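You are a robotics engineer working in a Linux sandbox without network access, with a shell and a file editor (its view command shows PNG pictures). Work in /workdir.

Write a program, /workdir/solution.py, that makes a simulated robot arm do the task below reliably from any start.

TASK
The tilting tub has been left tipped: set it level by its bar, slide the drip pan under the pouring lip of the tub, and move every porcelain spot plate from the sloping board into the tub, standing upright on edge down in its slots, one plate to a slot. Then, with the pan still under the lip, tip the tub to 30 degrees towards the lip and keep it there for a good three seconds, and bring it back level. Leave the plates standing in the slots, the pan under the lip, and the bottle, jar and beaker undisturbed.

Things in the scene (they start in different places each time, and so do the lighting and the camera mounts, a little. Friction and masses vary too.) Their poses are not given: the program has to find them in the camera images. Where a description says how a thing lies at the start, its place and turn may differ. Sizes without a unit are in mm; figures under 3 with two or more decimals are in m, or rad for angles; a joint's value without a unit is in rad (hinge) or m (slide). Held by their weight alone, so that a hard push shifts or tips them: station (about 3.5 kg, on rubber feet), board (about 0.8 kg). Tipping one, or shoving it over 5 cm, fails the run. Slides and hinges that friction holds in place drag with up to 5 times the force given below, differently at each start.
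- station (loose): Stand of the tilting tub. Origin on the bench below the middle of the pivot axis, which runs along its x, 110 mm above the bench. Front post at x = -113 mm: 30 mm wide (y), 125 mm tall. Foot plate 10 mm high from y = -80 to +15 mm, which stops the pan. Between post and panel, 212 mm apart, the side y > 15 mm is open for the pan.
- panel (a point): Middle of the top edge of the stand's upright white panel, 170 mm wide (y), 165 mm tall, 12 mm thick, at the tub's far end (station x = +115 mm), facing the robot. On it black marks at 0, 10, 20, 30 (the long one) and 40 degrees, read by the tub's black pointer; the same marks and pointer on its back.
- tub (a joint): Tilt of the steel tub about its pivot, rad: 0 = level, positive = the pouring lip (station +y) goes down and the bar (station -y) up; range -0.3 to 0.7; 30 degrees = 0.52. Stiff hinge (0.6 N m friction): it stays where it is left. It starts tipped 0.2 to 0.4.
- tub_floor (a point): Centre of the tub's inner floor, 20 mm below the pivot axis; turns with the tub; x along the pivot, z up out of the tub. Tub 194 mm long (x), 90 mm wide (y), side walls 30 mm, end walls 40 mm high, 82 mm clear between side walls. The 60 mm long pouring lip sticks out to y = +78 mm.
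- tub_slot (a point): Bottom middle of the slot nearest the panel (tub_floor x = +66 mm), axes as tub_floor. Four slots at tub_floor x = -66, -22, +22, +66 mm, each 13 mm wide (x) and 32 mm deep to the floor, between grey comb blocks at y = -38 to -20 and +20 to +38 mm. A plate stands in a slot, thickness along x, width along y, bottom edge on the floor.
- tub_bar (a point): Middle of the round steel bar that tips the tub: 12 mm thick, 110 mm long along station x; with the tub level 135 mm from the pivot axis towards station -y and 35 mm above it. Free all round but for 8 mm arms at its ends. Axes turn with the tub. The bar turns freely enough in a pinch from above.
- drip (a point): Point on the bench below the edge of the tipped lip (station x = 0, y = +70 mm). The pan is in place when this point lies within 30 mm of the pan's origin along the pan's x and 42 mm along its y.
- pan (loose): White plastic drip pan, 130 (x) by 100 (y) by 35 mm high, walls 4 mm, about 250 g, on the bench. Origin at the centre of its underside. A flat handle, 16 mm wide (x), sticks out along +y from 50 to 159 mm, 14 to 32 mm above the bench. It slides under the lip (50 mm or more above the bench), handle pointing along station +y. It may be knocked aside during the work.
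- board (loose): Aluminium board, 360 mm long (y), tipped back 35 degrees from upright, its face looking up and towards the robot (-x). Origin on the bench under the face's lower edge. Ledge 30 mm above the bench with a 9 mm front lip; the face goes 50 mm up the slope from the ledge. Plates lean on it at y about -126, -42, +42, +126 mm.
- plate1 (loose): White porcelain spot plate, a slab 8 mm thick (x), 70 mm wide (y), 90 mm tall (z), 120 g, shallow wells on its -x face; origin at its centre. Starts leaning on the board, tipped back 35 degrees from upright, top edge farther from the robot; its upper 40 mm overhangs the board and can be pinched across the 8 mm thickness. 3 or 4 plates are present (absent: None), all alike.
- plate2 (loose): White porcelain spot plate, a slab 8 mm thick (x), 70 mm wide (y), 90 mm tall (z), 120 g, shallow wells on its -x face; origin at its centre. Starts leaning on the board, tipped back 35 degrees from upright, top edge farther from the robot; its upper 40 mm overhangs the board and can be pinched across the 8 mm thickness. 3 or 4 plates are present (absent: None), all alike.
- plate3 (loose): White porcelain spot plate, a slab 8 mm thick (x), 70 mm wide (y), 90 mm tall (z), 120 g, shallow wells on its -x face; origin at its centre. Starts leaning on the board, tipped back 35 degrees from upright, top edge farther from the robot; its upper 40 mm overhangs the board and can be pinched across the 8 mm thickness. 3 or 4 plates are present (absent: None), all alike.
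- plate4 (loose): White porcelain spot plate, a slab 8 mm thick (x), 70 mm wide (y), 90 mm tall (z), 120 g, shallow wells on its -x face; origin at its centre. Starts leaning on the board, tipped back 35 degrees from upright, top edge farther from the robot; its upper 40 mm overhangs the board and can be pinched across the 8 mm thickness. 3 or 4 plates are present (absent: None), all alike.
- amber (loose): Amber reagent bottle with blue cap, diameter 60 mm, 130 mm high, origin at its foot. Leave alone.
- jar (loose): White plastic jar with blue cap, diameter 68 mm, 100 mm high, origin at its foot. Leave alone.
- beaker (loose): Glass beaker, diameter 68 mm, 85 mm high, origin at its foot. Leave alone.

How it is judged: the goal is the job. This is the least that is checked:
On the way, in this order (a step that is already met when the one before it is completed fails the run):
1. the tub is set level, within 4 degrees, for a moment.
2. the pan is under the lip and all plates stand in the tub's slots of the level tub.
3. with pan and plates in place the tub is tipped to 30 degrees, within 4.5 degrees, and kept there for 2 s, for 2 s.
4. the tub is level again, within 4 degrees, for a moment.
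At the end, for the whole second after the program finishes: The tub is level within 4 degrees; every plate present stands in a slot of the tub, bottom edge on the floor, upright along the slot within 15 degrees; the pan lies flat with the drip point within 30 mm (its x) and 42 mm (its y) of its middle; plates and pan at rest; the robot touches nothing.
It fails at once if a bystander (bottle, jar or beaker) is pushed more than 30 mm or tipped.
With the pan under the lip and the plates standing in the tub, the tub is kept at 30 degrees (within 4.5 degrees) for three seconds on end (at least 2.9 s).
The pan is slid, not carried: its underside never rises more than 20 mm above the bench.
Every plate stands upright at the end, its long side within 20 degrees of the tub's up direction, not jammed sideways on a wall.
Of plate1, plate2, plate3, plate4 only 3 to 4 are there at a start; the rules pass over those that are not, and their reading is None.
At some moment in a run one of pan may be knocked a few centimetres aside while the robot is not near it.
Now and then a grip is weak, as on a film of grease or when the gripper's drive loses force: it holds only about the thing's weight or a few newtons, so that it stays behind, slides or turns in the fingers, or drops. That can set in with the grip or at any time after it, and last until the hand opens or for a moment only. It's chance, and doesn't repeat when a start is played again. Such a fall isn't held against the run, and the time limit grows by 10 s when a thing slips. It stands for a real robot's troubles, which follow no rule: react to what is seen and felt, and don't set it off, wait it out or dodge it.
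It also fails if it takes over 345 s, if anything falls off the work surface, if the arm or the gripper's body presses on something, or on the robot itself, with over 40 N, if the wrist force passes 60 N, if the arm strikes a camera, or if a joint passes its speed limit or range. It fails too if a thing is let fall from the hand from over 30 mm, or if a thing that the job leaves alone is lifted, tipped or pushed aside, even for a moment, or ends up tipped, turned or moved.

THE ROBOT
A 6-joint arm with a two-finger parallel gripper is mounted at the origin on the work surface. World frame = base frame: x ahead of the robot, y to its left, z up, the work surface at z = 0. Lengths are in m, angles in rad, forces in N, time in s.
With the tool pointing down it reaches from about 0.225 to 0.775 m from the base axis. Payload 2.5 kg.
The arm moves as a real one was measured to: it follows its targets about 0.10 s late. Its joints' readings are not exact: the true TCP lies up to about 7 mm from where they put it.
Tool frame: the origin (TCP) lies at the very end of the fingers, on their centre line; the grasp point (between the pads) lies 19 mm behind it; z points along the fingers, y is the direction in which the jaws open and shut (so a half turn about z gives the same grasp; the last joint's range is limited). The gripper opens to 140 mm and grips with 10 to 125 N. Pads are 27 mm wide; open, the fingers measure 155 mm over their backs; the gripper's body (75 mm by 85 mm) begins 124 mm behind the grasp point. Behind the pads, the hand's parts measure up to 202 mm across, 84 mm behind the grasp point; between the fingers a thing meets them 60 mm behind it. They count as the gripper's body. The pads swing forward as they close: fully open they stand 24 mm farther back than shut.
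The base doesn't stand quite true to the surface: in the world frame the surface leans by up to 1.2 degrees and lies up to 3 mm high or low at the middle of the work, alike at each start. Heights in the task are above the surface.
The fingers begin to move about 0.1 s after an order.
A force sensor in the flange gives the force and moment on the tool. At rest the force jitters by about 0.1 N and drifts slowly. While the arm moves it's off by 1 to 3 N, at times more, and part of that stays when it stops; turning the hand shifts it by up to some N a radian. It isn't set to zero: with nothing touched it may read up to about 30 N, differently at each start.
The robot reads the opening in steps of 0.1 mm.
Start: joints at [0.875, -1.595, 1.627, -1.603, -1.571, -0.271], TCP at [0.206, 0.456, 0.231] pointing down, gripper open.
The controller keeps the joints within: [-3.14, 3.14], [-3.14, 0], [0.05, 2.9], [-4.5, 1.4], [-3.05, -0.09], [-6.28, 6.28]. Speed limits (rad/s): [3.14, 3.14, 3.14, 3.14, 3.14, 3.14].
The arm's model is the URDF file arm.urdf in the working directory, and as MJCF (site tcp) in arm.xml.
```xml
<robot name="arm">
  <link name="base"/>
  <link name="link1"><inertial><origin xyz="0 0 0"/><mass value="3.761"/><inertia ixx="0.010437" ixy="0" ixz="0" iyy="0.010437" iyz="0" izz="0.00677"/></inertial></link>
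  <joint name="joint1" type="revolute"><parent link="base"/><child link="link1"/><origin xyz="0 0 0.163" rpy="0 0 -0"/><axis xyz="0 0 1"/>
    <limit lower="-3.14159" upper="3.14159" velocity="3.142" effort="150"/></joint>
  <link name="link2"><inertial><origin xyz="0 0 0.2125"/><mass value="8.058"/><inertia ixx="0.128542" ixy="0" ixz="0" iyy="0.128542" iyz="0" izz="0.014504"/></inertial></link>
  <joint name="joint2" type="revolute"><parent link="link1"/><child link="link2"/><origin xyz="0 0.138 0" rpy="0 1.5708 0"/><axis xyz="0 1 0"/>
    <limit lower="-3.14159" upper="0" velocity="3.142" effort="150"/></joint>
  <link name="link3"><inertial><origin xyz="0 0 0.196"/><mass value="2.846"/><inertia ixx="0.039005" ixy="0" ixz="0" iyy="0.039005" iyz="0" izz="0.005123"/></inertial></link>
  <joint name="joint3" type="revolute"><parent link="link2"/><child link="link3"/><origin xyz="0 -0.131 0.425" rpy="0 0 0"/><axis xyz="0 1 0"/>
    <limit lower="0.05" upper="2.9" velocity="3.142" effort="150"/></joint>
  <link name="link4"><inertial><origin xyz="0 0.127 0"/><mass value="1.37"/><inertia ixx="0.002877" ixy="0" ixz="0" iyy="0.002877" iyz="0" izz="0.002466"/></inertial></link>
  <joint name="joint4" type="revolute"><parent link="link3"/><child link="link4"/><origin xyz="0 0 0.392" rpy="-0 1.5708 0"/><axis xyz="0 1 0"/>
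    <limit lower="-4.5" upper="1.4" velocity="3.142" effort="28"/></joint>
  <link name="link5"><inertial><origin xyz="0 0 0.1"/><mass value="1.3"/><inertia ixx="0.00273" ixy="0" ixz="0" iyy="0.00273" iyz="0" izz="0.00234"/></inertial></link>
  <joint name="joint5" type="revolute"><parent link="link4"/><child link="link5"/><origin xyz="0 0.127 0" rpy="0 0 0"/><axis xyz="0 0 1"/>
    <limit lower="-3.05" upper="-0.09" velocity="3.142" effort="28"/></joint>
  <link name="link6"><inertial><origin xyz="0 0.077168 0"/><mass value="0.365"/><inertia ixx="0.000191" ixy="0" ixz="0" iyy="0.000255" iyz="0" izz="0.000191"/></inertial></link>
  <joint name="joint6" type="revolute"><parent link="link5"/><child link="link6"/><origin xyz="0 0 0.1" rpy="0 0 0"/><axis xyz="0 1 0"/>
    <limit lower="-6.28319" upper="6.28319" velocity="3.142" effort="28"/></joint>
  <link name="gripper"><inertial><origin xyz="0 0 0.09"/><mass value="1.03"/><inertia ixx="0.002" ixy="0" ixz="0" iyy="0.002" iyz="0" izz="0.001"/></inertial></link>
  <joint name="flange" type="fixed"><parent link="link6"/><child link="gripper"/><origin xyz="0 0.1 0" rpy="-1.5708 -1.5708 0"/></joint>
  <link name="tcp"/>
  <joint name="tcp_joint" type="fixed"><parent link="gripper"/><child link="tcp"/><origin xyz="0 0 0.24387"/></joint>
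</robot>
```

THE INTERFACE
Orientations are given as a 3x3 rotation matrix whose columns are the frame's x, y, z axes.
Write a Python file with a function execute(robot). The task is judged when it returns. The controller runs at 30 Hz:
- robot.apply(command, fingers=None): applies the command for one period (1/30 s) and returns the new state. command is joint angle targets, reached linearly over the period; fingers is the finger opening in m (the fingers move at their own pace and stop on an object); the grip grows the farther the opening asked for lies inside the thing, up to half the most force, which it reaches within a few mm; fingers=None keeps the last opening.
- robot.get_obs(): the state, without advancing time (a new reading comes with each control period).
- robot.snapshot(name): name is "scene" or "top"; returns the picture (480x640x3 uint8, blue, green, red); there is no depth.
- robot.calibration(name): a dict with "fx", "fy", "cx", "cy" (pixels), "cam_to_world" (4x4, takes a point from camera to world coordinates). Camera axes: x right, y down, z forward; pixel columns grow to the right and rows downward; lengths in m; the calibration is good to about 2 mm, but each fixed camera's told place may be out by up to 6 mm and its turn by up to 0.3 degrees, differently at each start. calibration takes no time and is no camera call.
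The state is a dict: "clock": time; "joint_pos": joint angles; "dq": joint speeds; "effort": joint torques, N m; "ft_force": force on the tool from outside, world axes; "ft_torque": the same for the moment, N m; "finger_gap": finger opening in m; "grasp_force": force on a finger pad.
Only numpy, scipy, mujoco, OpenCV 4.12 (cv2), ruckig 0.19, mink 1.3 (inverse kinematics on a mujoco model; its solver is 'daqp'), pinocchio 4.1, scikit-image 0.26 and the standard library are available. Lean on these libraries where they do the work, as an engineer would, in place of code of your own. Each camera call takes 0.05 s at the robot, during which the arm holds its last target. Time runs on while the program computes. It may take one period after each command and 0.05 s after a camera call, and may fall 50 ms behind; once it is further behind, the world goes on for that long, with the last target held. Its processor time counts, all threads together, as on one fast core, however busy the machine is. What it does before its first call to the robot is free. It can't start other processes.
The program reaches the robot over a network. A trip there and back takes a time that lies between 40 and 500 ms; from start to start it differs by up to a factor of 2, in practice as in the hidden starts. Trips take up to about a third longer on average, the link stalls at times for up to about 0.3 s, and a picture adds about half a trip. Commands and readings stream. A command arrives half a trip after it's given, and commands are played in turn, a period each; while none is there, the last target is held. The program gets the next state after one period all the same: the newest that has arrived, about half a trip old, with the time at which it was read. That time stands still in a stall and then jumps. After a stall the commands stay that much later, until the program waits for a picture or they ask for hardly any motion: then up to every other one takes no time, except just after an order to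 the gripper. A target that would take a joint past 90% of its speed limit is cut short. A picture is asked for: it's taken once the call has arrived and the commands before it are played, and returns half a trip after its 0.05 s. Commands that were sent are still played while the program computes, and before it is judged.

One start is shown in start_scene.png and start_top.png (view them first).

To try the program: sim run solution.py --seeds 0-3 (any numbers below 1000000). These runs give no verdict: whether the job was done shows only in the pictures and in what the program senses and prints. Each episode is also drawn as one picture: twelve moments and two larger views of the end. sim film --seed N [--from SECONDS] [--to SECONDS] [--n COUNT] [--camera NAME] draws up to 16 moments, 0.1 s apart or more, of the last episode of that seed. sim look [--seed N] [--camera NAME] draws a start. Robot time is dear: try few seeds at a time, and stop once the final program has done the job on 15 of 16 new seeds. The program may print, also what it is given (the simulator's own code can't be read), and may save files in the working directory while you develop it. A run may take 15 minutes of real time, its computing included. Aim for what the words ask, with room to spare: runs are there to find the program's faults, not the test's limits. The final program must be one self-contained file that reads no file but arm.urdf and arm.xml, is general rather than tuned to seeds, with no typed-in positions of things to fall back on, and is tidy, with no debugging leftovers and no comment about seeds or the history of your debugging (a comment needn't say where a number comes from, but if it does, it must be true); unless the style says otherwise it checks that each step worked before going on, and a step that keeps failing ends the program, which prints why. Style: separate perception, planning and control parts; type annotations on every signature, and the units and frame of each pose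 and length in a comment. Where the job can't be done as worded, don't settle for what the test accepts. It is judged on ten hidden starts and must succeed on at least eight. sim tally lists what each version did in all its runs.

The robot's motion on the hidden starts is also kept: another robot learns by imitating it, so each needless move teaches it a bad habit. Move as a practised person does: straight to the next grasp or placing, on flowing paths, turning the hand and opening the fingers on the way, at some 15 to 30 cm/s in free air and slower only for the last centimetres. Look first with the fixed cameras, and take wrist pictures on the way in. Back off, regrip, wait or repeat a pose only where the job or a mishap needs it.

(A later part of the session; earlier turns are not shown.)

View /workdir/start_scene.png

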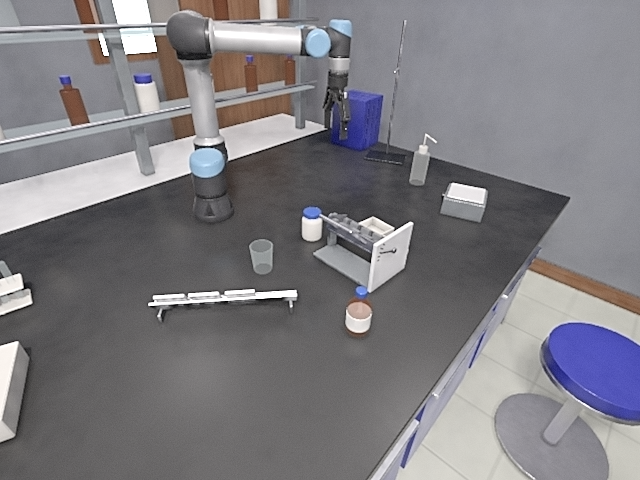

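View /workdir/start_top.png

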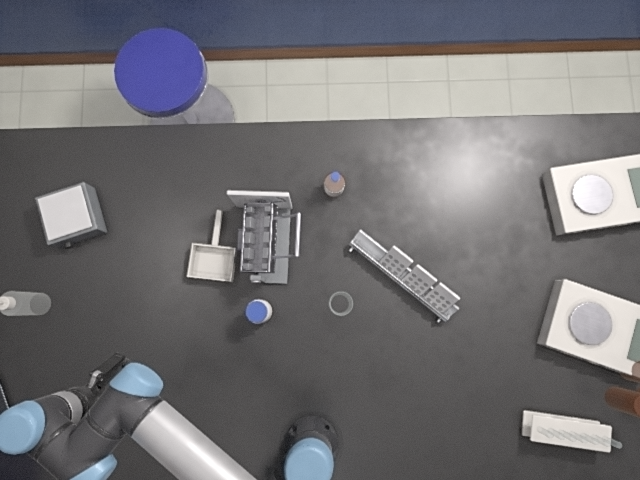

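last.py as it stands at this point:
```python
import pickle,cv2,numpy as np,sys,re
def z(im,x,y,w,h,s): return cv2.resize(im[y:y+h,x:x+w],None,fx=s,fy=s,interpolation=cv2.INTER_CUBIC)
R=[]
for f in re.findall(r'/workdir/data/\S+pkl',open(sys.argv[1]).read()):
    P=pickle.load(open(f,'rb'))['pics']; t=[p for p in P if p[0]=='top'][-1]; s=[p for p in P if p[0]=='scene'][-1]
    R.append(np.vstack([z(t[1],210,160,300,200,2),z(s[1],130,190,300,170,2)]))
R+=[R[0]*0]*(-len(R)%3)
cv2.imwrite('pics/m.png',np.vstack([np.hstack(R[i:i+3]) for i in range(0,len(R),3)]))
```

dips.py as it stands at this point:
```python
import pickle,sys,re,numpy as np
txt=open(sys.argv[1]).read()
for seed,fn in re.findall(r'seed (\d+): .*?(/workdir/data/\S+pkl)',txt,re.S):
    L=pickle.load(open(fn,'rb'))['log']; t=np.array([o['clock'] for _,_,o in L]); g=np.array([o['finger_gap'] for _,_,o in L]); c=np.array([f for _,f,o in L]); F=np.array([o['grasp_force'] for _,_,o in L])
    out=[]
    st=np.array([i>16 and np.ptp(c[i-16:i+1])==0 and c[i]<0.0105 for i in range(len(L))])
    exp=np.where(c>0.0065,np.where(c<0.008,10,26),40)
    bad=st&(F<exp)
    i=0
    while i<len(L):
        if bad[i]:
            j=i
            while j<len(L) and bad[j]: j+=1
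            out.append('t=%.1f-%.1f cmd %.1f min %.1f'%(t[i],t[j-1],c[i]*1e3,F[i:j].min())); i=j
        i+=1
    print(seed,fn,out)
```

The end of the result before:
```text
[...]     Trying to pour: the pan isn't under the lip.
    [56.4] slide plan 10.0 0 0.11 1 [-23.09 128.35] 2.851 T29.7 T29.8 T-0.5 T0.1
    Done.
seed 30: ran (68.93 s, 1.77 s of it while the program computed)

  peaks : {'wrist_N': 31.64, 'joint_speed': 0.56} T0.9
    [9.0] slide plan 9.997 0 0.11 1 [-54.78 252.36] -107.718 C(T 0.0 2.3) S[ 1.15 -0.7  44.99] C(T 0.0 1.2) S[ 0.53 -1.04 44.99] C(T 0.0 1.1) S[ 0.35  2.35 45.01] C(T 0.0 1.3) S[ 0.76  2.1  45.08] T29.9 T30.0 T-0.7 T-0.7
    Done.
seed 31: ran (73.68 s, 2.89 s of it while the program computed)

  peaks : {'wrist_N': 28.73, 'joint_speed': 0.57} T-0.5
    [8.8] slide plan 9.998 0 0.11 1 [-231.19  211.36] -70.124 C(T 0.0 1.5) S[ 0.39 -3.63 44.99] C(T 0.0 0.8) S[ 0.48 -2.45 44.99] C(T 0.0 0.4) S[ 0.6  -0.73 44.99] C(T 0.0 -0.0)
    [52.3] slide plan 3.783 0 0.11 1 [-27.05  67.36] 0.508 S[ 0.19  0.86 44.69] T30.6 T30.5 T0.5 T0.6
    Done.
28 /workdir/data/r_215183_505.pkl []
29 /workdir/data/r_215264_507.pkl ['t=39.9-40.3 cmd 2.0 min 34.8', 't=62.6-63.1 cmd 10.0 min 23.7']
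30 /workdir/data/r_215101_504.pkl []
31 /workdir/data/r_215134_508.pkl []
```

```bash
cd /workdir && sed -n 1,75p logs/28-31.txt | cut -c1-170; ls
```

```text
seed 28: ran (82.28 s, 2.91 s of it while the program computed)
  peaks (forces smoothed over 0.04 s; joint_speed as a share of its limit): {'wrist_N': 25.92, 'joint_speed': 0.58}
  printed:
    [0.5] ['plate2', 'plate1', 'plate0'] 14.057 ['station', 'tub', 'amber', 'jar', 'pan', 'board', 'plate0', 'plate1', 'plate2', 'beaker']
    [6.5] bar aside 10.99 31.84
    [7.6] turned give -0.046 [-4.72 -0.54  9.26] 33.054
    [8.0]   refit ['station'] ['scene'] 0.939 52
    [8.0] station moved [-0.03  0.36  0.04] tilt 1.037
    [8.5]   refit ['pan'] ['top'] 0.908 89
    [8.5] pan at [-97.99 238.74 -60.84]
    [8.5] slide plan 9.998 0 0.11 1 [-97.99 238.74] -60.84
    [12.2]   refit ['pan'] ['top', 'scene'] 1.0 92
    [15.9] pick plan 1 [(0.53)]
    [20.5]   refit ['pan'] ['top'] 0.991 112
    [20.5] pan at [-1.11 74.26 -0.2 ]
    [20.5]   pinch pan [-0.35 -0.01 -0.28]
    [20.5] plate grip 5.289 62.285
    [25.4] contact True 0.0 3.069 [0.98 1.92 1.77] 14.944
    [25.8]   refit ['plate1', 'plate0'] ['top'] 0.873 56
    [25.8] pick plan 1 [(0.63)]
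    [29.5]   refit ['pan'] ['top'] 0.982 112
    [29.5] pan at [-1.17 74.09 -0.25]
    [29.5]   refit ['plate2'] ['top'] 1.0 16
    [29.5]   slotted plate2 [ 0.07 -0.   45.  ]
    [29.5]   pinch plate2 [-0.36 -0.42  0.24]
    [29.5] plate grip 5.289 62.213
    [34.6] contact True 0.0 1.783 [0.67 1.84 1.14] 14.536
    [35.1]   refit ['plate0'] ['top'] 0.894 28
    [35.1] pick plan 1 [(0.66)]
    [39.0]   refit ['pan'] ['top'] 0.973 112
    [39.0] pan at [-1.26 74.06 -0.27]
    [39.0]   refit ['plate1'] ['top'] 1.0 17
    [39.0]   slotted plate1 [ 0.05 -1.31 44.99]
    [39.0]   pinch plate1 [-0.19 -0.18  0.11]
    [39.0] plate grip 5.289 62.037
    [44.3] contact True 0.0 1.845 [0.57 1.85 1.07] 14.543
    [47.7]   refit ['pan'] ['top', 'scene'] 0.973 112
    [47.7] pan at [-1.4  74.14 -0.31]
    [47.7]   refit ['plate2'] ['top', 'scene'] 1.0 20
    [47.7]   refit ['plate1'] ['top', 'scene'] 1.0 27
    [47.7]   refit ['plate0'] ['top', 'scene'] 1.0 31
    [47.7]   slotted plate0 [ 0.41  0.08 45.17]
    [47.7]   pinch plate0 [-0.07 -0.05  0.05]
    [49.5] bar aside -0.435 30.204
    [51.3] turned give -1.432 [  3.1   -2.53 -10.06] 28.491
    [51.8]   refit ['station'] ['scene'] 0.937 76
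    [51.8] station moved [-0.03 -0.1   0.08] tilt 29.66
    [55.4]   refit ['station'] ['top', 'scene'] 0.936 98
    [55.4] station moved [-0.04 -0.14  0.05] tilt 29.806
    [55.4]   refit ['pan'] ['top', 'scene'] 0.055 109
    [55.4] pan at [-56.13  85.56   6.45]
    [58.0] turned give 0.286 [-4.49  3.66  8.77] 31.348
    [58.4]   refit ['station'] ['scene'] 0.984 73
    [58.4] station moved [0.02 0.21 0.04] tilt 0.721
    [58.8] MISHAP
    Trying to pour: the pan left its place during the pour.
    [58.8] slide plan 10.0 0 0.11 1 [-56.12  85.57] 6.402
    [62.1]   refit ['pan'] ['top', 'scene'] 0.795 26
    [68.7]   refit ['pan'] ['top', 'scene'] 0.991 112
    [68.7] pan at [-0.49 73.44 -0.47]
    [68.7]   refit ['plate2'] ['top', 'scene'] 1.0 20
    [68.7]   refit ['plate1'] ['top', 'scene'] 1.0 27
    [68.7]   refit ['plate0'] ['top', 'scene'] 1.0 30
    [68.7]   pinch pan [ 0.08 -0.14  0.22]
    [70.5] bar aside -0.45 30.026
    [72.4] turned give -1.838 [ 2.68 -2.87 -9.68] 28.284
    [72.8]   refit ['station'] ['scene'] 0.976 76
    [72.8] station moved [-0.04 -0.19  0.03] tilt 28.821
    [76.5]   refit ['station'] ['top', 'scene'] 0.976 98
    [76.5] station moved [ 0.01  0.11 -0.05] tilt 28.912
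    [76.5]   refit ['pan'] ['top', 'scene'] 1.0 111
    [76.5] pan at [-0.73 73.08 -0.43]
    [78.4] turned give -0.323 [-4.09  2.65  9.25] 31.121
    [78.9]   refit ['station'] ['scene'] 0.98 75
    [78.9] station moved [ 0.06 -0.08  0.07] tilt 0.768
arm.urdf
arm.xml
data
det.py
dev.py
dev2.py
dips.py
dry.py
grab.py
last.py
ld.py
logs
mk.sh
perc.py
pics
pl.py
program.py
run.sh
sm.sh
solution.py
src
start_scene.png
start_top.png
t1.py
t10.py
t11.py
t2.py
t3.py
t4.py
t5.py
t6.py
t7.py
t8.py
t9.py
```

```bash
cd /workdir && cat dev.py src/x3.py > dev2.py && sim run dev2.py --seeds 10-13 | sed 's/np.float64//g' > logs/drop3.txt; grep -v -e refit -e 'pan at' -e pinch logs/drop3.txt | cut -c1-170; python last.py logs/drop3.txt
```

```text
seed 10: ran (23.37 s, 2.08 s of it while the program computed)
  peaks (forces smoothed over 0.04 s; joint_speed as a share of its limit): {'wrist_N': 15.1, 'joint_speed': 0.52}
  printed:
    [7.3] bar aside 6.443 33.147
    [8.5] turned give -0.75 [-7.32 -7.08 11.58] 34.816
    [9.0] station moved [ 0.    0.5  -0.02] tilt -0.133
    [10.1] pick plan 1 [(0.91)]
    [12.8] plate grip 5.418 62.329
    [14.6] carry stopped [ -51.93 -269.8   240.84] 0.0 0.193
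    [15.7] MISHAP
    Trying to plate: the plate slipped.
    [18.8] station moved [-0.02 -0.01 -0.03] tilt 0.215
    [18.8] found bench [ -60.29 -117.92    4.  ]
    a fallen plate lies where the hand can't get at it
    /workdir/data/r_215844_232.pkl
seed 11: ran (24.86 s, 2.56 s of it while the program computed)
  peaks (forces smoothed over 0.04 s; joint_speed as a share of its limit): {'wrist_N': 12.4, 'joint_speed': 0.48}
  printed:
    [7.8] bar aside 1.486 33.352
    [8.8] turned give -0.187 [-5.48 -2.15 10.8 ] 34.632
    [9.3] station moved [-0.05 -0.1   0.01] tilt -0.629
    [10.4] pick plan 1 [(0.77)]
    [13.2] plate grip 5.547 62.366
    [15.0] carry stopped [ -12.48 -282.68  235.43] 0.044 0.195
    [16.3] MISHAP
    Trying to plate: the plate slipped.
    [19.8] station moved [-0.08  0.16  0.01] tilt -0.667
    [19.8] found bench [ -15.09 -131.9     4.  ]
    a fallen plate lies where the hand can't get at it
    /workdir/data/r_215875_233.pkl
seed 12: ran (23.64 s, 3.09 s of it while the program computed)
  peaks (forces smoothed over 0.04 s; joint_speed as a share of its limit): {'wrist_N': 13.25, 'joint_speed': 0.47}
  printed:
    [6.6] bar aside 6.975 33.512
    [7.7] turned give -0.632 [-6.02 -2.81 10.7 ] 35.009
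    [8.1] station moved [-0.14  0.3   0.08] tilt 0.9
    [9.2] pick plan 2 [(0.43), (0.52)]
    [12.1] plate grip 5.289 62.275
    [14.6] carry stopped [  -2.02 -291.64  237.32] 0.046 0.22
    [15.8] MISHAP
    Trying to plate: the plate slipped.
    [18.9] station moved [-0.05  0.24 -0.04] tilt 0.614
    [18.9] found bench [-24.21 -64.57   4.  ]
    a fallen plate lies where the hand can't get at it
    /workdir/data/r_215860_235.pkl
seed 13: ran (23.75 s, 1.93 s of it while the program computed)
  peaks (forces smoothed over 0.04 s; joint_speed as a share of its limit): {'wrist_N': 13.32, 'joint_speed': 0.58}
  printed:
    [6.6] bar aside 8.362 32.962
    [7.6] turned give -0.043 [-5.75 -3.62 11.11] 34.191
    [8.1] station moved [-0.12  0.16 -0.01] tilt 1.206
    [9.3] pick plan 1 [(1.1)]
    [12.0] plate grip 5.289 61.983
    [13.9] carry stopped [ -61.24 -221.36  252.33] 0.0 0.183
    [15.8] station moved [-0.09  0.01  0.01] tilt 0.661
    [15.8] MISHAP
    Trying to plate: the plate slipped.
    [18.9] station moved [-0.17  0.58 -0.05] tilt 0.309
    [18.9] found bench [-159.13 -213.27    4.  ]
    a fallen plate lies where the hand can't get at it
    /workdir/data/r_215862_238.pkl
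seed 10 drawn, picture: /workdir/pics/film_66_10.png
seed 11 drawn, picture: /workdir/pics/film_66_11.png
seed 12 drawn, picture: /workdir/pics/film_66_12.png
seed 13 drawn, picture: /workdir/pics/film_66_13.png
4 run
```

View /workdir/pics/m.png

```bash
cd /workdir && cat t8.py; cat t10.py | head -40; cat last.py
```

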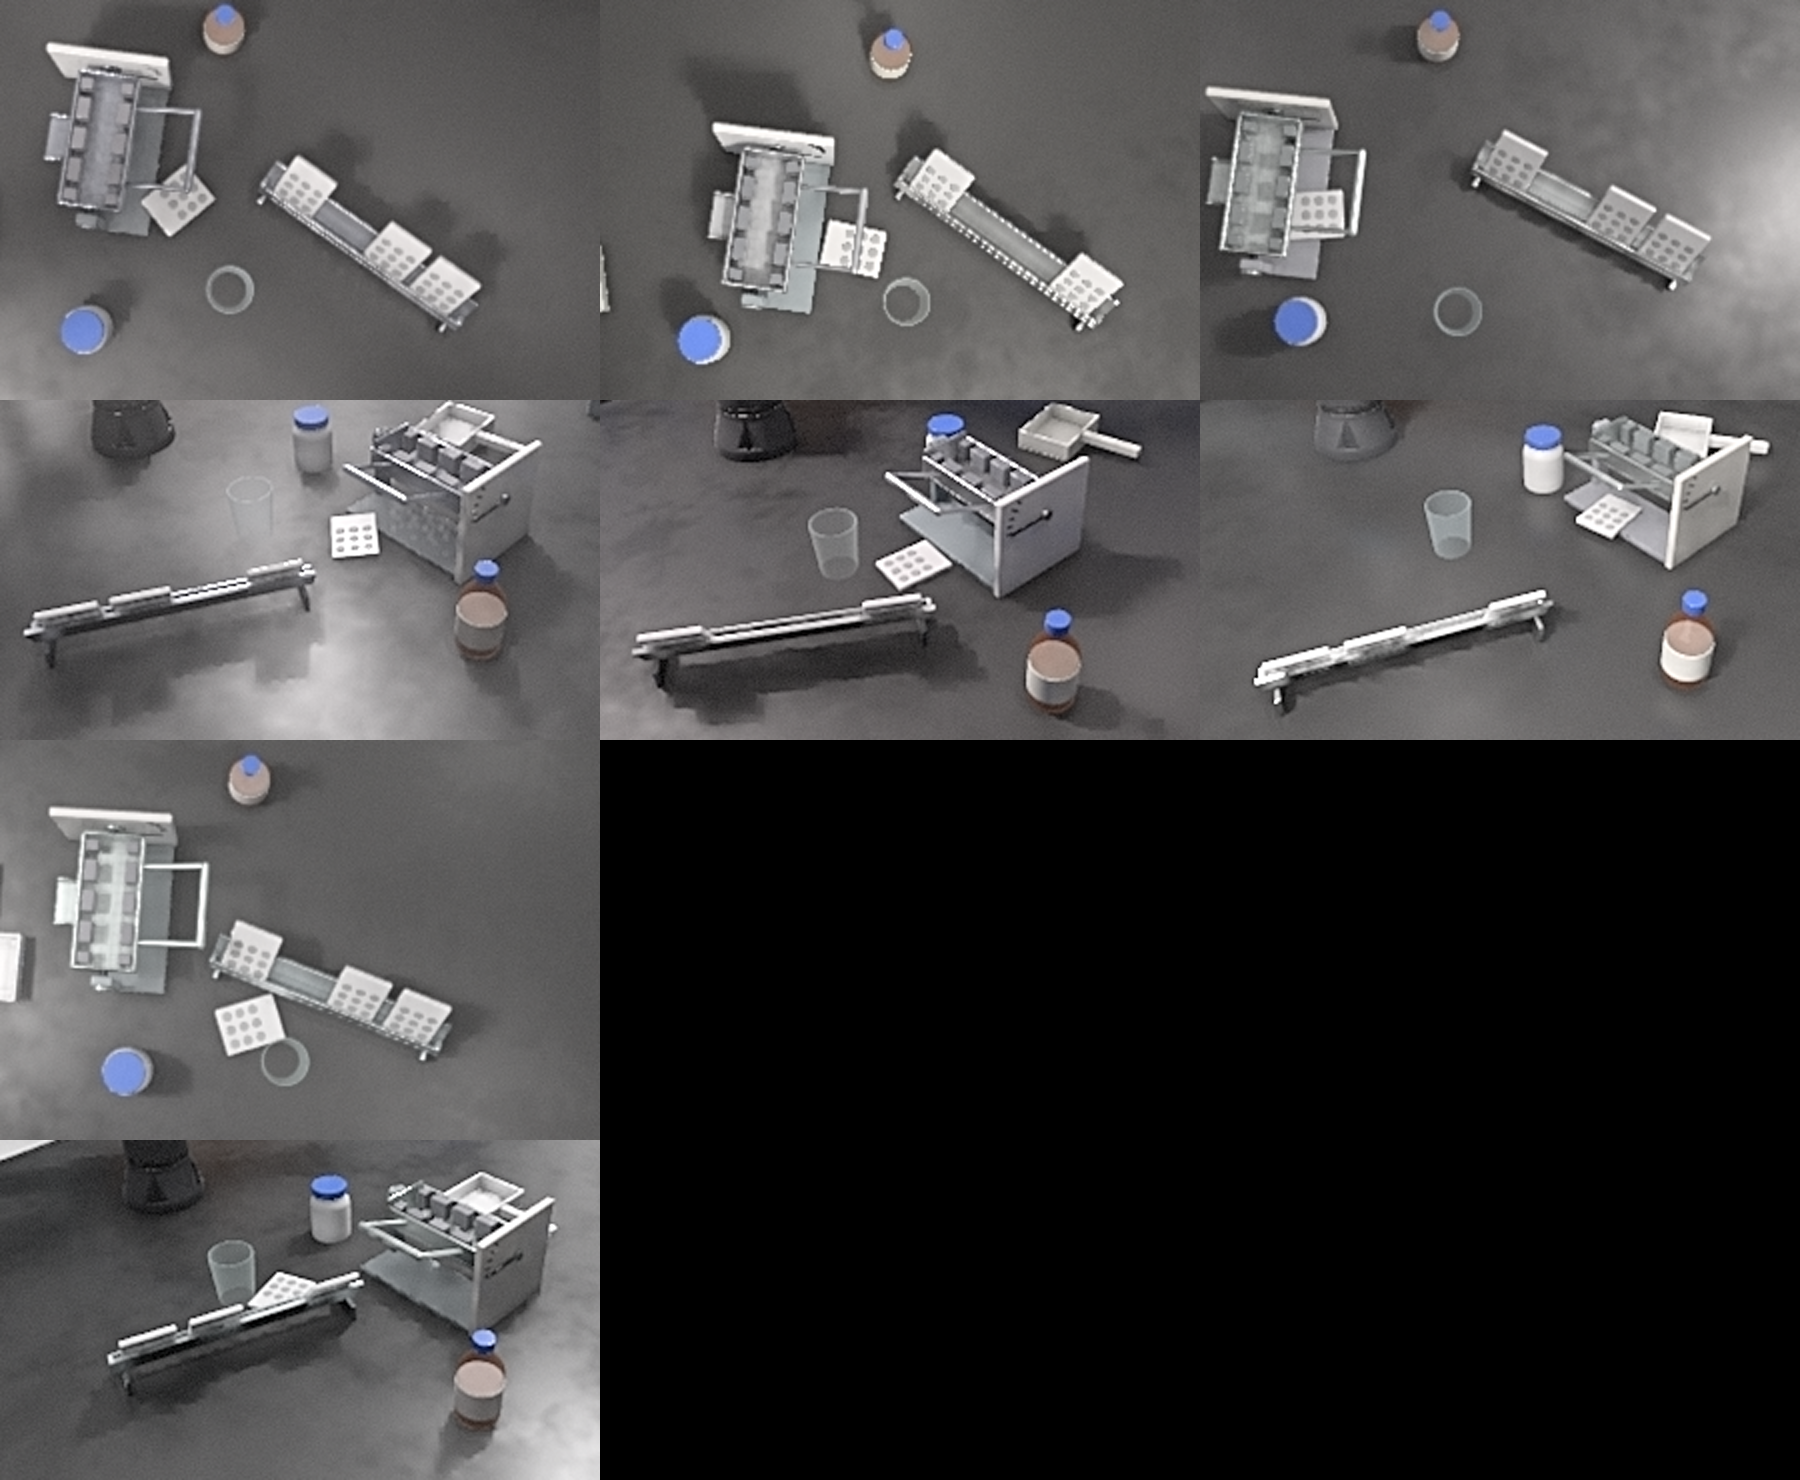

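```text
import sys,time,re,pickle,numpy as np
exec(''.join(open(f'src/{n}.py').read() for n in('a_head','b_perc','c_plan','d_ctrl','e_job')))
note=lambda *a:print('     ',*a) if a[0].startswith(('edge','drag','  refit [plate0')) else 0
np.set_printoptions(precision=2,suppress=True)
def V(p): c=p[2]; return View(p[0],p[1],np.array([c['fx'],c['fy']]),np.array([c['cx'],c['cy']]),c['cam_to_world'],p[3]['joint_pos'],p[3]['finger_gap'])
S=Scene(); sol=Solver()
for f in re.findall(r'/workdir/data/\S+pkl',open(sys.argv[1]).read()):
    P=pickle.load(open(f,'rb'))['pics']; w=World(S); names=survey(w,[V(P[0]),V(P[1])]); vs=[V(P[-2]),V(P[-1])]
    for n in names: w.forget(n)
    see_station(w,vs); see_pan(w,vs); print(f,len(names),[see_in_slot(w.branch(),'plate0',k,vs) for k in range(4)])
    found=[]
    for n in names:
        t=time.process_time()
        if not find_fallen(w,n,vs) or any(np.linalg.norm((w.frame(n)-w.frame(o))[:3,3])<.03 for o in found): w.forget(n); continue
        print('  ',n,w.mounts[n].parent,between(w.frame('station'),w.frame(n))[:3,3]*1e3,round(time.process_time()-t,1)); found.append(n)
    for n in found:
        if w.mounts[n].parent=='bench':
            b=w.branch(); t=time.process_time()
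            for o in found:
                if o!=n: b.forget(o)
            flat=b.frame(n)@np.linalg.inv(LYING)
            try:
                if plan_edge_grasp(b,sol,n,flat,vs[0].joints) is None: print('  need drag'); plan_drag(b,sol,n,flat,vs[0].joints)
            except Failure as e: print('  ',n,e)
            print('  ',n,round(time.process_time()-t,1))
exec(open('t8.py').read().split('for f in re')[0])
note=lambda *a:0
rows=[]
for f in ['data/r_212117_452.pkl','data/r_211735_580.pkl','data/r_211800_577.pkl']:
    P=pickle.load(open(f,'rb'))['pics']; w=World(S); names=survey(w,[V(P[0]),V(P[1])]); ims=[]; out=[]
    w0=w.branch()
    for p in P[1:]:
        if p[0]!='scene' or abs(S.tcp(p[3]['joint_pos'])[1,3]-w.frame('station')[1,3]+.12)>.06 and p is not P[1]: continue
        v=V(p); see_station(w,[v]); out.append((round(w.tilt/DEG,1),round(read_tilt(w0,v)/DEG,1),(twist(between(w0.frame('station'),w.frame('station')))[[0,1,5]]*[1e3,1e3,57]).round(1).tolist()))
        c=w0.project(v,carry(w0.frame('station'),(.121,-.04,.11))).astype(int); ims.append(cv2.resize(v.image[c[1]-22:c[1]+22,c[0]-18:c[0]+18],None,fx=6,fy=6,interpolation=cv2.INTER_NEAREST))
    print(out); rows.append(np.hstack((ims+[ims[0]*0]*9)[:9]))
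cv2.imwrite('pics/m.png',np.vstack(rows))
import pickle,cv2,numpy as np,sys,re
def z(im,x,y,w,h,s): return cv2.resize(im[y:y+h,x:x+w],None,fx=s,fy=s,interpolation=cv2.INTER_CUBIC)
R=[]
for f in re.findall(r'/workdir/data/\S+pkl',open(sys.argv[1]).read()):
    P=pickle.load(open(f,'rb'))['pics']; t=[p for p in P if p[0]=='top'][-1]; s=[p for p in P if p[0]=='scene'][-1]
    R.append(np.vstack([z(t[1],210,160,300,200,2),z(s[1],130,190,300,170,2)]))
R+=[R[0]*0]*(-len(R)%3)
cv2.imwrite('pics/m.png',np.vstack([np.hstack(R[i:i+3]) for i in range(0,len(R),3)]))
```

```bash
cd /workdir && export OMP_NUM_THREADS=1 OPENBLAS_NUM_THREADS=1 && cat > t12.py <<'E'
exec(open('t8.py').read().split('for f in re')[0])
note=lambda *a:0
for f in re.findall(r'/workdir/data/\S+pkl',open(sys.argv[1]).read()):
    P=pickle.load(open(f,'rb'))['pics']; w=World(S); names=survey(w,[V(P[0]),V(P[1])])[::-1]; vs=[V(P[-2]),V(P[-1])]
    name=names[1]; w.forget(name); see_station(w,vs); see_pan(w,vs)
    if not find_fallen(w,name,vs): print('not found'); continue
    world=w; solver=sol; joints=vs[0].joints; flat=w.frame(name)@np.linalg.inv(LYING); present=w.frame('hand',joints)
    print(f,between(w.frame('station'),w.frame(name))[:3,3]*1e3, 'clear',clearance(w,name,flat@LYING))
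    combos=list(itertools.product(((0, 0), (0.02, 0), (-0.02, 0), (0, 0.015), (0, -0.015)),np.array([0, 20, 40]) * DEG, np.arange(8) * np.pi / 4))
    presses = [nearest_turn(flat @ pose((x, y, 2 * PLATE_HALF[0]), (0, 0, yaw))@ pose(turn=(0, lean, 0)) @ pose((-PAD_HALF_WIDTH * bool(lean), 0, 0)) @ DOWN, present) for (x, y), lean, yaw in combos]
    ok=[p for p in presses if can_come_down(world, solver, p, 0.0, name, joints)]
    print(' presses',len(ok))
    for distance in (0.04, 0.07, 0.11, 0.16, 0.22):
        r=''
        for bearing in np.arange(24) * np.pi / 12:
            way = flat[:3, :3] @ (np.cos(bearing), np.sin(bearing), 0)
            shifts = [pose(step * way) for step in np.linspace(0.015, distance, 8)]
            if not all(clearance(world, name, shift @ flat @ LYING) > 5 * MM for shift in shifts): r+='.'; continue
            if plan_edge_grasp(world, solver, name, shifts[-1] @ flat, joints) is None: r+='g'; continue
            r+='Y' if any(all(can_come_down(world, solver, shift @ press, 0.0, name, joints) for shift in shifts) for press in ok) else 'p'
        print('  ',distance,r)
E
python t12.py logs/drop3.txt
```

```text
/workdir/data/r_215844_232.pkl [ -60.35 -117.96    4.  ] clear -0.008000000000000005
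 presses 12
   0.04 ........................
   0.07 ........................
   0.11 ........................
   0.16 ........................
   0.22 ........................
/workdir/data/r_215875_233.pkl [ -15.1  -131.84    4.  ] clear -0.14397777674106452
 presses 2
   0.04 ..............gggg......
   0.07 ..............gggg......
   0.11 ..............gggg......
   0.16 ..............gggg......
   0.22 .............g.g.g......
/workdir/data/r_215860_235.pkl [-24.25 -64.75   4.  ] clear -0.008000000000000004
 presses 0
   0.04 ........................
   0.07 ........................
   0.11 ........................
   0.16 ........................
   0.22 ........................
/workdir/data/r_215862_238.pkl [-159.2  -213.59    4.  ] clear -0.034
 presses 2
   0.04 ........................
   0.07 ........................
   0.11 ........................
   0.16 ........................
   0.22 ........................
```

```bash
cd /workdir && export OMP_NUM_THREADS=1 OPENBLAS_NUM_THREADS=1 && sed -i 's/for step in np.linspace(0.015, distance, 8)\]/for step in np.linspace(0.03, distance, 8)]/; s/@ LYING) > 5 \* MM for shift in shifts): r/@ LYING) > 1 * MM for shift in shifts): r/' t12.py && python t12.py logs/drop3.txt; python t12.py logs/drop2.txt; grep -h -e 'slipped' -e 'carry st' logs/all.log | sort | uniq -c | sort -rn | head -20; python dips.py logs/all.log | grep -v '\[\]' | cut -c1-220
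```

```text
/workdir/data/r_215844_232.pkl [ -60.35 -117.96    4.  ] clear -0.008000000000000005
 presses 12
   0.04 ........................
   0.07 ........................
   0.11 ........................
   0.16 ........................
   0.22 ........................
/workdir/data/r_215875_233.pkl [ -15.1  -131.84    4.  ] clear -0.14397777674106452
 presses 2
   0.04 .............ggggg......
   0.07 .............ggggg......
   0.11 .............ggggg......
   0.16 .............ggggg......
   0.22 .............g.g.g......
/workdir/data/r_215860_235.pkl [-24.25 -64.75   4.  ] clear -0.008000000000000004
 presses 0
   0.04 ........................
   0.07 ........................
   0.11 ........................
   0.16 ........................
   0.22 ........................
/workdir/data/r_215862_238.pkl [-159.2  -213.59    4.  ] clear -0.034000000000000016
 presses 2
   0.04 ........................
   0.07 ........................
   0.11 ........................
   0.16 ........................
   0.22 ........................
not found
not found
not found
      4     Trying to put a plate in the tub: the plate slipped.
      1     [48.4] carry stopped [ -49.61 -545.29   96.94] 17.434 0.017
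      1     [46.5] carry stopped [-124.38 -424.05   83.74] 7.898 0.0
      1     [29.3] carry stopped [   8.89 -328.81   83.04] 3.503 0.0
      1     [29.1] carry stopped [ -40.47 -312.56   83.7 ] 10.239 0.0
3 /workdir/data/r_196431_613.pkl ['t=21.3-22.4 cmd 2.0 min 12.6']
4 /workdir/data/r_196317_617.pkl ['t=38.3-43.0 cmd 2.0 min 0.0']
6 /workdir/data/r_197195_733.pkl ['t=12.2-14.5 cmd 10.0 min 0.0']
7 /workdir/data/r_197436_412.pkl ['t=38.5-38.6 cmd 2.0 min 10.8']
4 /workdir/data/r_204500_635.pkl ['t=22.1-22.2 cmd 2.0 min 9.4', 't=29.2-29.4 cmd 2.0 min 7.0']
6 /workdir/data/r_204650_636.pkl ['t=46.6-46.8 cmd 2.0 min 4.8']
23 /workdir/data/r_211222_170.pkl ['t=48.4-48.5 cmd 2.0 min 11.2']
24 /workdir/data/r_211800_577.pkl ['t=13.2-14.9 cmd 10.0 min 11.3']
29 /workdir/data/r_215264_507.pkl ['t=39.9-40.3 cmd 2.0 min 34.8', 't=62.6-63.1 cmd 10.0 min 23.7']
```

```bash
cd /workdir && export OMP_NUM_THREADS=1 OPENBLAS_NUM_THREADS=1 && cat > t13.py <<'E'
exec(open('t8.py').read().split('for f in re')[0])
note=lambda *a:0
for f in re.findall(r'/workdir/data/\S+pkl',open(sys.argv[1]).read()):
    P=pickle.load(open(f,'rb'))['pics']; w=World(S); names=survey(w,[V(P[0]),V(P[1])])[::-1]; vs=[V(P[-2]),V(P[-1])]
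    name=names[1]; w.forget(name); see_station(w,vs); see_pan(w,vs)
    if not find_fallen(w,name,vs): print('not found'); continue
    clearance(w,name,w.frame(name))
    print({o:round(S.distance([name],[o])*1e3,1) for o in w.things if o!=name})
    print({o:(between(w.frame('station'),w.frame(o))[:2,3]*1e3).round().tolist() for o in w.things})
    for g in S.geoms['station']: print('   ',mujoco.mj_geomDistance(S.model,S.data,S.geoms[name][0],g,0.03,None),end='')
    print()
E
python t13.py logs/drop3.txt; python -c "import mujoco;print(mujoco.__version__)"
```

```text
{'station': -8.0, 'tub': 30.0, 'amber': 30.0, 'jar': 30.0, 'pan': 30.0, 'board': 30.0, 'plate0': 30.0, 'plate1': 30.0, 'plate3': 30.0, 'beaker': 30.0}
{'station': [0.0, -0.0], 'tub': [0.0, 0.0], 'amber': [204.0, -154.0], 'jar': [-269.0, -14.0], 'pan': [-145.0, 227.0], 'board': [-81.0, -411.0], 'plate0': [-139.0, -520.0], 'plate1': [-100.0, -446.0], 'plate3': [-23.0, -302.0], 'beaker': [-183.0, -211.0], 'plate2': [-60.0, -118.0]}
    0.03    -0.008000000000000005    0.03
{'station': -144.0, 'tub': 30.0, 'amber': 30.0, 'jar': 30.0, 'pan': 30.0, 'board': 30.0, 'plate0': 30.0, 'plate2': 30.0, 'beaker': 18.8}
{'station': [0.0, -0.0], 'tub': [0.0, -0.0], 'amber': [283.0, -151.0], 'jar': [-178.0, 69.0], 'pan': [-126.0, 301.0], 'board': [33.0, -357.0], 'plate0': [-29.0, -468.0], 'plate2': [94.0, -247.0], 'beaker': [-85.0, -216.0], 'plate1': [-15.0, -132.0]}
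    0.03    -0.14397777674106452    0.03
{'station': -8.0, 'tub': 30.0, 'amber': 30.0, 'jar': 30.0, 'pan': 30.0, 'board': 30.0, 'plate0': 30.0, 'plate1': 30.0, 'plate3': 30.0, 'beaker': 30.0}
{'station': [0.0, -0.0], 'tub': [0.0, -0.0], 'amber': [259.0, -227.0], 'jar': [-185.0, -67.0], 'pan': [-95.0, 207.0], 'board': [26.0, -474.0], 'plate0': [-23.0, -594.0], 'plate1': [10.0, -514.0], 'plate3': [75.0, -355.0], 'beaker': [-148.0, -290.0], 'plate2': [-24.0, -65.0]}
    0.03    -0.008000000000000004    0.03
{'station': 30.0, 'tub': 30.0, 'amber': 30.0, 'jar': 30.0, 'pan': 30.0, 'board': 23.3, 'plate0': 30.0, 'plate1': 30.0, 'plate3': 30.0, 'beaker': -34.0}
{'station': [0.0, 0.0], 'tub': [0.0, 0.0], 'amber': [209.0, -192.0], 'jar': [-238.0, -39.0], 'pan': [-96.0, 205.0], 'board': [-96.0, -328.0], 'plate0': [-136.0, -451.0], 'plate1': [-109.0, -367.0], 'plate3': [-56.0, -206.0], 'beaker': [-178.0, -257.0], 'plate2': [-159.0, -214.0]}
    0.03    0.03    0.03
3.10.0
```

```bash
cd /workdir && export OMP_NUM_THREADS=1 OPENBLAS_NUM_THREADS=1 && cat > t14.py <<'E'
exec(open('t8.py').read().split('for f in re')[0])
rng=np.random.default_rng(0)
from scipy.optimize import lsq_linear
def true(g1,g2):
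    d=S.data; m=S.model
    A=np.c_[d.geom_xmat[g1].reshape(3,3)*m.geom_size[g1],-d.geom_xmat[g2].reshape(3,3)*m.geom_size[g2]]
    r=lsq_linear(A,d.geom_xpos[g2]-d.geom_xpos[g1],(-1,1),method='bvls'); return min(np.linalg.norm(r.fun),.03)
for flag in (1,0):
  S.model.opt.disableflags=int(mujoco.mjtDisableBit.mjDSBL_NATIVECCD)*flag
  for name,after in (('plate0',LYING),('pan',np.eye(4)),('hand',pose((0,0,.02),(.2,.1,0))@DOWN)):
    e=[]
    for i in range(400):
        B=pose((.5,.1,0),rng.normal(size=3)*[.01,.01,.3])
        S.arrange({'station':B,name:B@pose((rng.uniform(-.15,.15),rng.uniform(-.18,-.1),0),(0,0,rng.uniform(-3,3)))@after},.02)
        t=min(true(a,b) for a in S.geoms[name] for b in S.geoms['station'])
        if t>1e-4 and t<.029: e.append(S.distance([name],['station'])-t)
    e=np.array(e)*1e3; print(flag,name,len(e),(e<-1).mean().round(2),(e>1).mean().round(2),e.min().round(1),e.max().round(1))
import time
t=time.time(); [true(a,b) for a in S.geoms['hand'] for b in S.geoms['station']]; print((time.time()-t)/33)
E
python t14.py
```

```text
1 plate0 151 0.19 0.05 -387.9 8.8
1 pan 120 0.04 0.0 -132.6 0.7
1 hand 137 0.39 0.07 -355.3 17.6
0 plate0 155 0.08 0.0 -27.9 0.0
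0 pan 124 0.1 0.0 -24.2 0.0
0 hand 167 0.05 0.0 -17.8 0.0
0.00028821193810665244
```

```bash
cd /workdir && export OMP_NUM_THREADS=1 OPENBLAS_NUM_THREADS=1 && cat > t15.py <<'E'
exec(open('t14.py').read().split('for flag')[0])
S.model.opt.disableflags=0
def sat(a,b):
    d=S.data; m=S.model; A=d.geom_xmat[a].reshape(3,3).T; B=d.geom_xmat[b].reshape(3,3).T
    ax=np.r_[A,B,np.cross(A[:,None],B).reshape(9,3)]; n=np.linalg.norm(ax,axis=1); ax=ax[n>1e-6]/n[n>1e-6,None]
    return (np.abs(ax@(d.geom_xpos[a]-d.geom_xpos[b]))-np.abs(ax@A.T)@m.geom_size[a]-np.abs(ax@B.T)@m.geom_size[b]).max()
for tol,it,dm in ((1e-6,35,.03),(1e-6,35,1.),(1e-4,35,.03),(1e-5,100,.03),(1e-3,35,.03),(None,0,0)):
  if tol: S.model.opt.ccd_tolerance=tol; S.model.opt.ccd_iterations=it
  for name,after in (('plate0',LYING),('pan',np.eye(4)),('hand',pose((0,0,.02),(.2,.1,0))@DOWN)):
    e=[]
    for i in range(600):
        B=pose((.5,.1,0),rng.normal(size=3)*[.01,.01,.3])
        S.arrange({'station':B,name:B@pose((rng.uniform(-.15,.15),rng.uniform(-.18,-.1),0),(0,0,rng.uniform(-3,3)))@after},.02)
        t=min(true(a,b) for a in S.geoms[name] for b in S.geoms['station'])
        if t>1e-4 and t<.029: e.append(min(mujoco.mj_geomDistance(S.model,S.data,a,b,dm,None) if tol else sat(a,b) for a in S.geoms[name] for b in S.geoms['station'])-t)
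    e=np.array(e)*1e3; print(tol,it,dm,name,len(e),(e<-1).mean().round(2),(e>1).mean().round(2),e.min().round(1),e.max().round(1))
E
python t15.py; cat dry.py t4.py
```

```text
1e-06 35 0.03 plate0 223 0.08 0.0 -28.6 0.0
1e-06 35 0.03 pan 183 0.08 0.0 -27.1 0.0
1e-06 35 0.03 hand 230 0.06 0.0 -13.4 0.0
1e-06 35 1.0 plate0 220 0.1 0.0 -26.5 0.0
1e-06 35 1.0 pan 169 0.15 0.0 -27.3 0.0
1e-06 35 1.0 hand 230 0.32 0.0 -28.8 0.0
0.0001 35 0.03 plate0 223 0.08 0.0 -25.7 0.0
0.0001 35 0.03 pan 187 0.09 0.0 -24.5 0.0
0.0001 35 0.03 hand 232 0.09 0.0 -27.5 0.0
1e-05 100 0.03 plate0 210 0.06 0.0 -46.7 0.0
1e-05 100 0.03 pan 167 0.12 0.0 -28.6 0.0
1e-05 100 0.03 hand 214 0.11 0.0 -23.4 0.0
0.001 35 0.03 plate0 227 0.07 0.0 -27.7 0.0
0.001 35 0.03 pan 192 0.11 0.0 -26.6 0.0
0.001 35 0.03 hand 225 0.07 0.0 -28.6 0.0
None 0 0 plate0 226 0.01 0.0 -3.5 0.0
None 0 0 pan 191 0.01 0.0 -1.5 0.0
None 0 0 hand 201 0.29 0.0 -5.0 0.0
import sys,time,numpy as np
from ld import D
exec(''.join(open(f'src/{n}.py').read() for n in('a_head','b_perc','c_plan','d_ctrl','e_job')))
note=lambda *a:0
HOOK=lambda *a:False
class R:
    def __init__(s,d): s.d=d; s.o=dict(d['obs']); s.job=None; s.n=0; s.rec=[]
    def get_obs(s): return s.o
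    def snapshot(s,n): return s.d[n]
    def calibration(s,n): return s.d[n+'_cal']
    def apply(s,c,fingers):
        sp=np.abs(c-s.o['joint_pos']).max()*30
        s.o=dict(s.o,joint_pos=c.copy(),finger_gap=max(fingers,.0075),grasp_force=50*(fingers<.012),clock=s.o['clock']+1/30); s.n+=1
        w=s.job.world
        if s.n%2==0:
            h=w.frame('hand',c); held=[p for p in PLATES if p in w.mounts and w.mounts[p].parent=='hand']
            s.rec.append((clearance(w,'hand',h,s.o['finger_gap'],s.ign), clearance(w,held[0],w.frame(held[0],c),0,['board']+[p for p in PLATES if p in w.mounts and w.mounts[p].parent=='board']) if held and between(w.frame('station'),h)[1,3]<-.02 else .03, c[2],sp,c[5]))
        return s.o
for i,d in enumerate(D):
    r=R(d); j=Job(r); r.job=j; j.review=lambda v:0; w=j.world; out=[]
    def rep(): a=np.array(r.rec); r.rec=[]; out.append('%d/%d/%.2f/%.1f'%(a[:,0].min()*1e3,a[:,1].min()*1e3,a[:,2].min(),a[:,3].max())); return a[-1,4]
    r.ign=['tub']; j.reach_bar(); rep(); w.set_tilt(0,.01); j.arm.move(Stop(nearest_turn(bar_grasp(w,0),j.arm.target),gap=.03),until=never); r.rec=[]
    g,p=plan_slide(w,j.arm.target); p=[w.frame('station')@f for f in p]; r.ign=['pan']
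    j.arm.go(*j.cross_to(p[0],g.opening)); r.rec=r.rec[8:]; j.arm.go(*[Stop(f) for f in p]); w.place('pan','station',pose((0,.073,0)),[0]*6); rep()
    for k,n in enumerate(j.plates):
        r.ign=[n,'pan','board']+j.plates[k-1:k]; pk=j.grasp_plate(n); j.carry_plate(n,k,pk); rep()
        j.arm.move(Stop(j.holding(n,slot_frame(w,k)),gap=.022),until=never); w.place(n,'tub',pose((SLOTS[k],0,FLOOR)),[0]*6,STANDING); r.rec=[]
    r.ign=['tub',n]; j.reach_bar(); print(i,g.x,out,round(rep(),1),out[-1])
from t1 import *
exec('from __future__ import annotations\n'+open('src/c_plan.py').read())
note=print
sol=Solver(); ims=[]
for i,d in enumerate(D):
    t0=time.process_time()
    w=World(S); V=views(d); P=survey(w,V); w.set_tilt(0,0.01); t0=time.process_time()-t0
    t=time.process_time(); p=plan_slide(w,bar_grasp(w,0)); t=time.process_time()-t
    print(i,len(P),round(t0,2),round(t,2),w.things[2:4],'beaker' in w.things,[round(between(w.frame('board'),w.frame(n))[1,3]*1e3) for n in P])
    o=V[0].image.copy()
    for n in BYSTANDERS: cv2.circle(o,tuple(w.project(V[0],carry(w.frame(n),(0,0,BYSTANDERS[n][1]))).round().astype(int)),3,(0,0,255),-1)
    for y in (-.18,.18): cv2.circle(o,tuple(w.project(V[0],carry(w.frame('board'),(0,y,-.02))).round().astype(int)),2,(0,255,0),-1)
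    ims.append(o[150:370,200:520])
cv2.imwrite('pics/m.png',np.vstack([np.hstack(ims[i:i+5]) for i in range(0,20,5)]))
```

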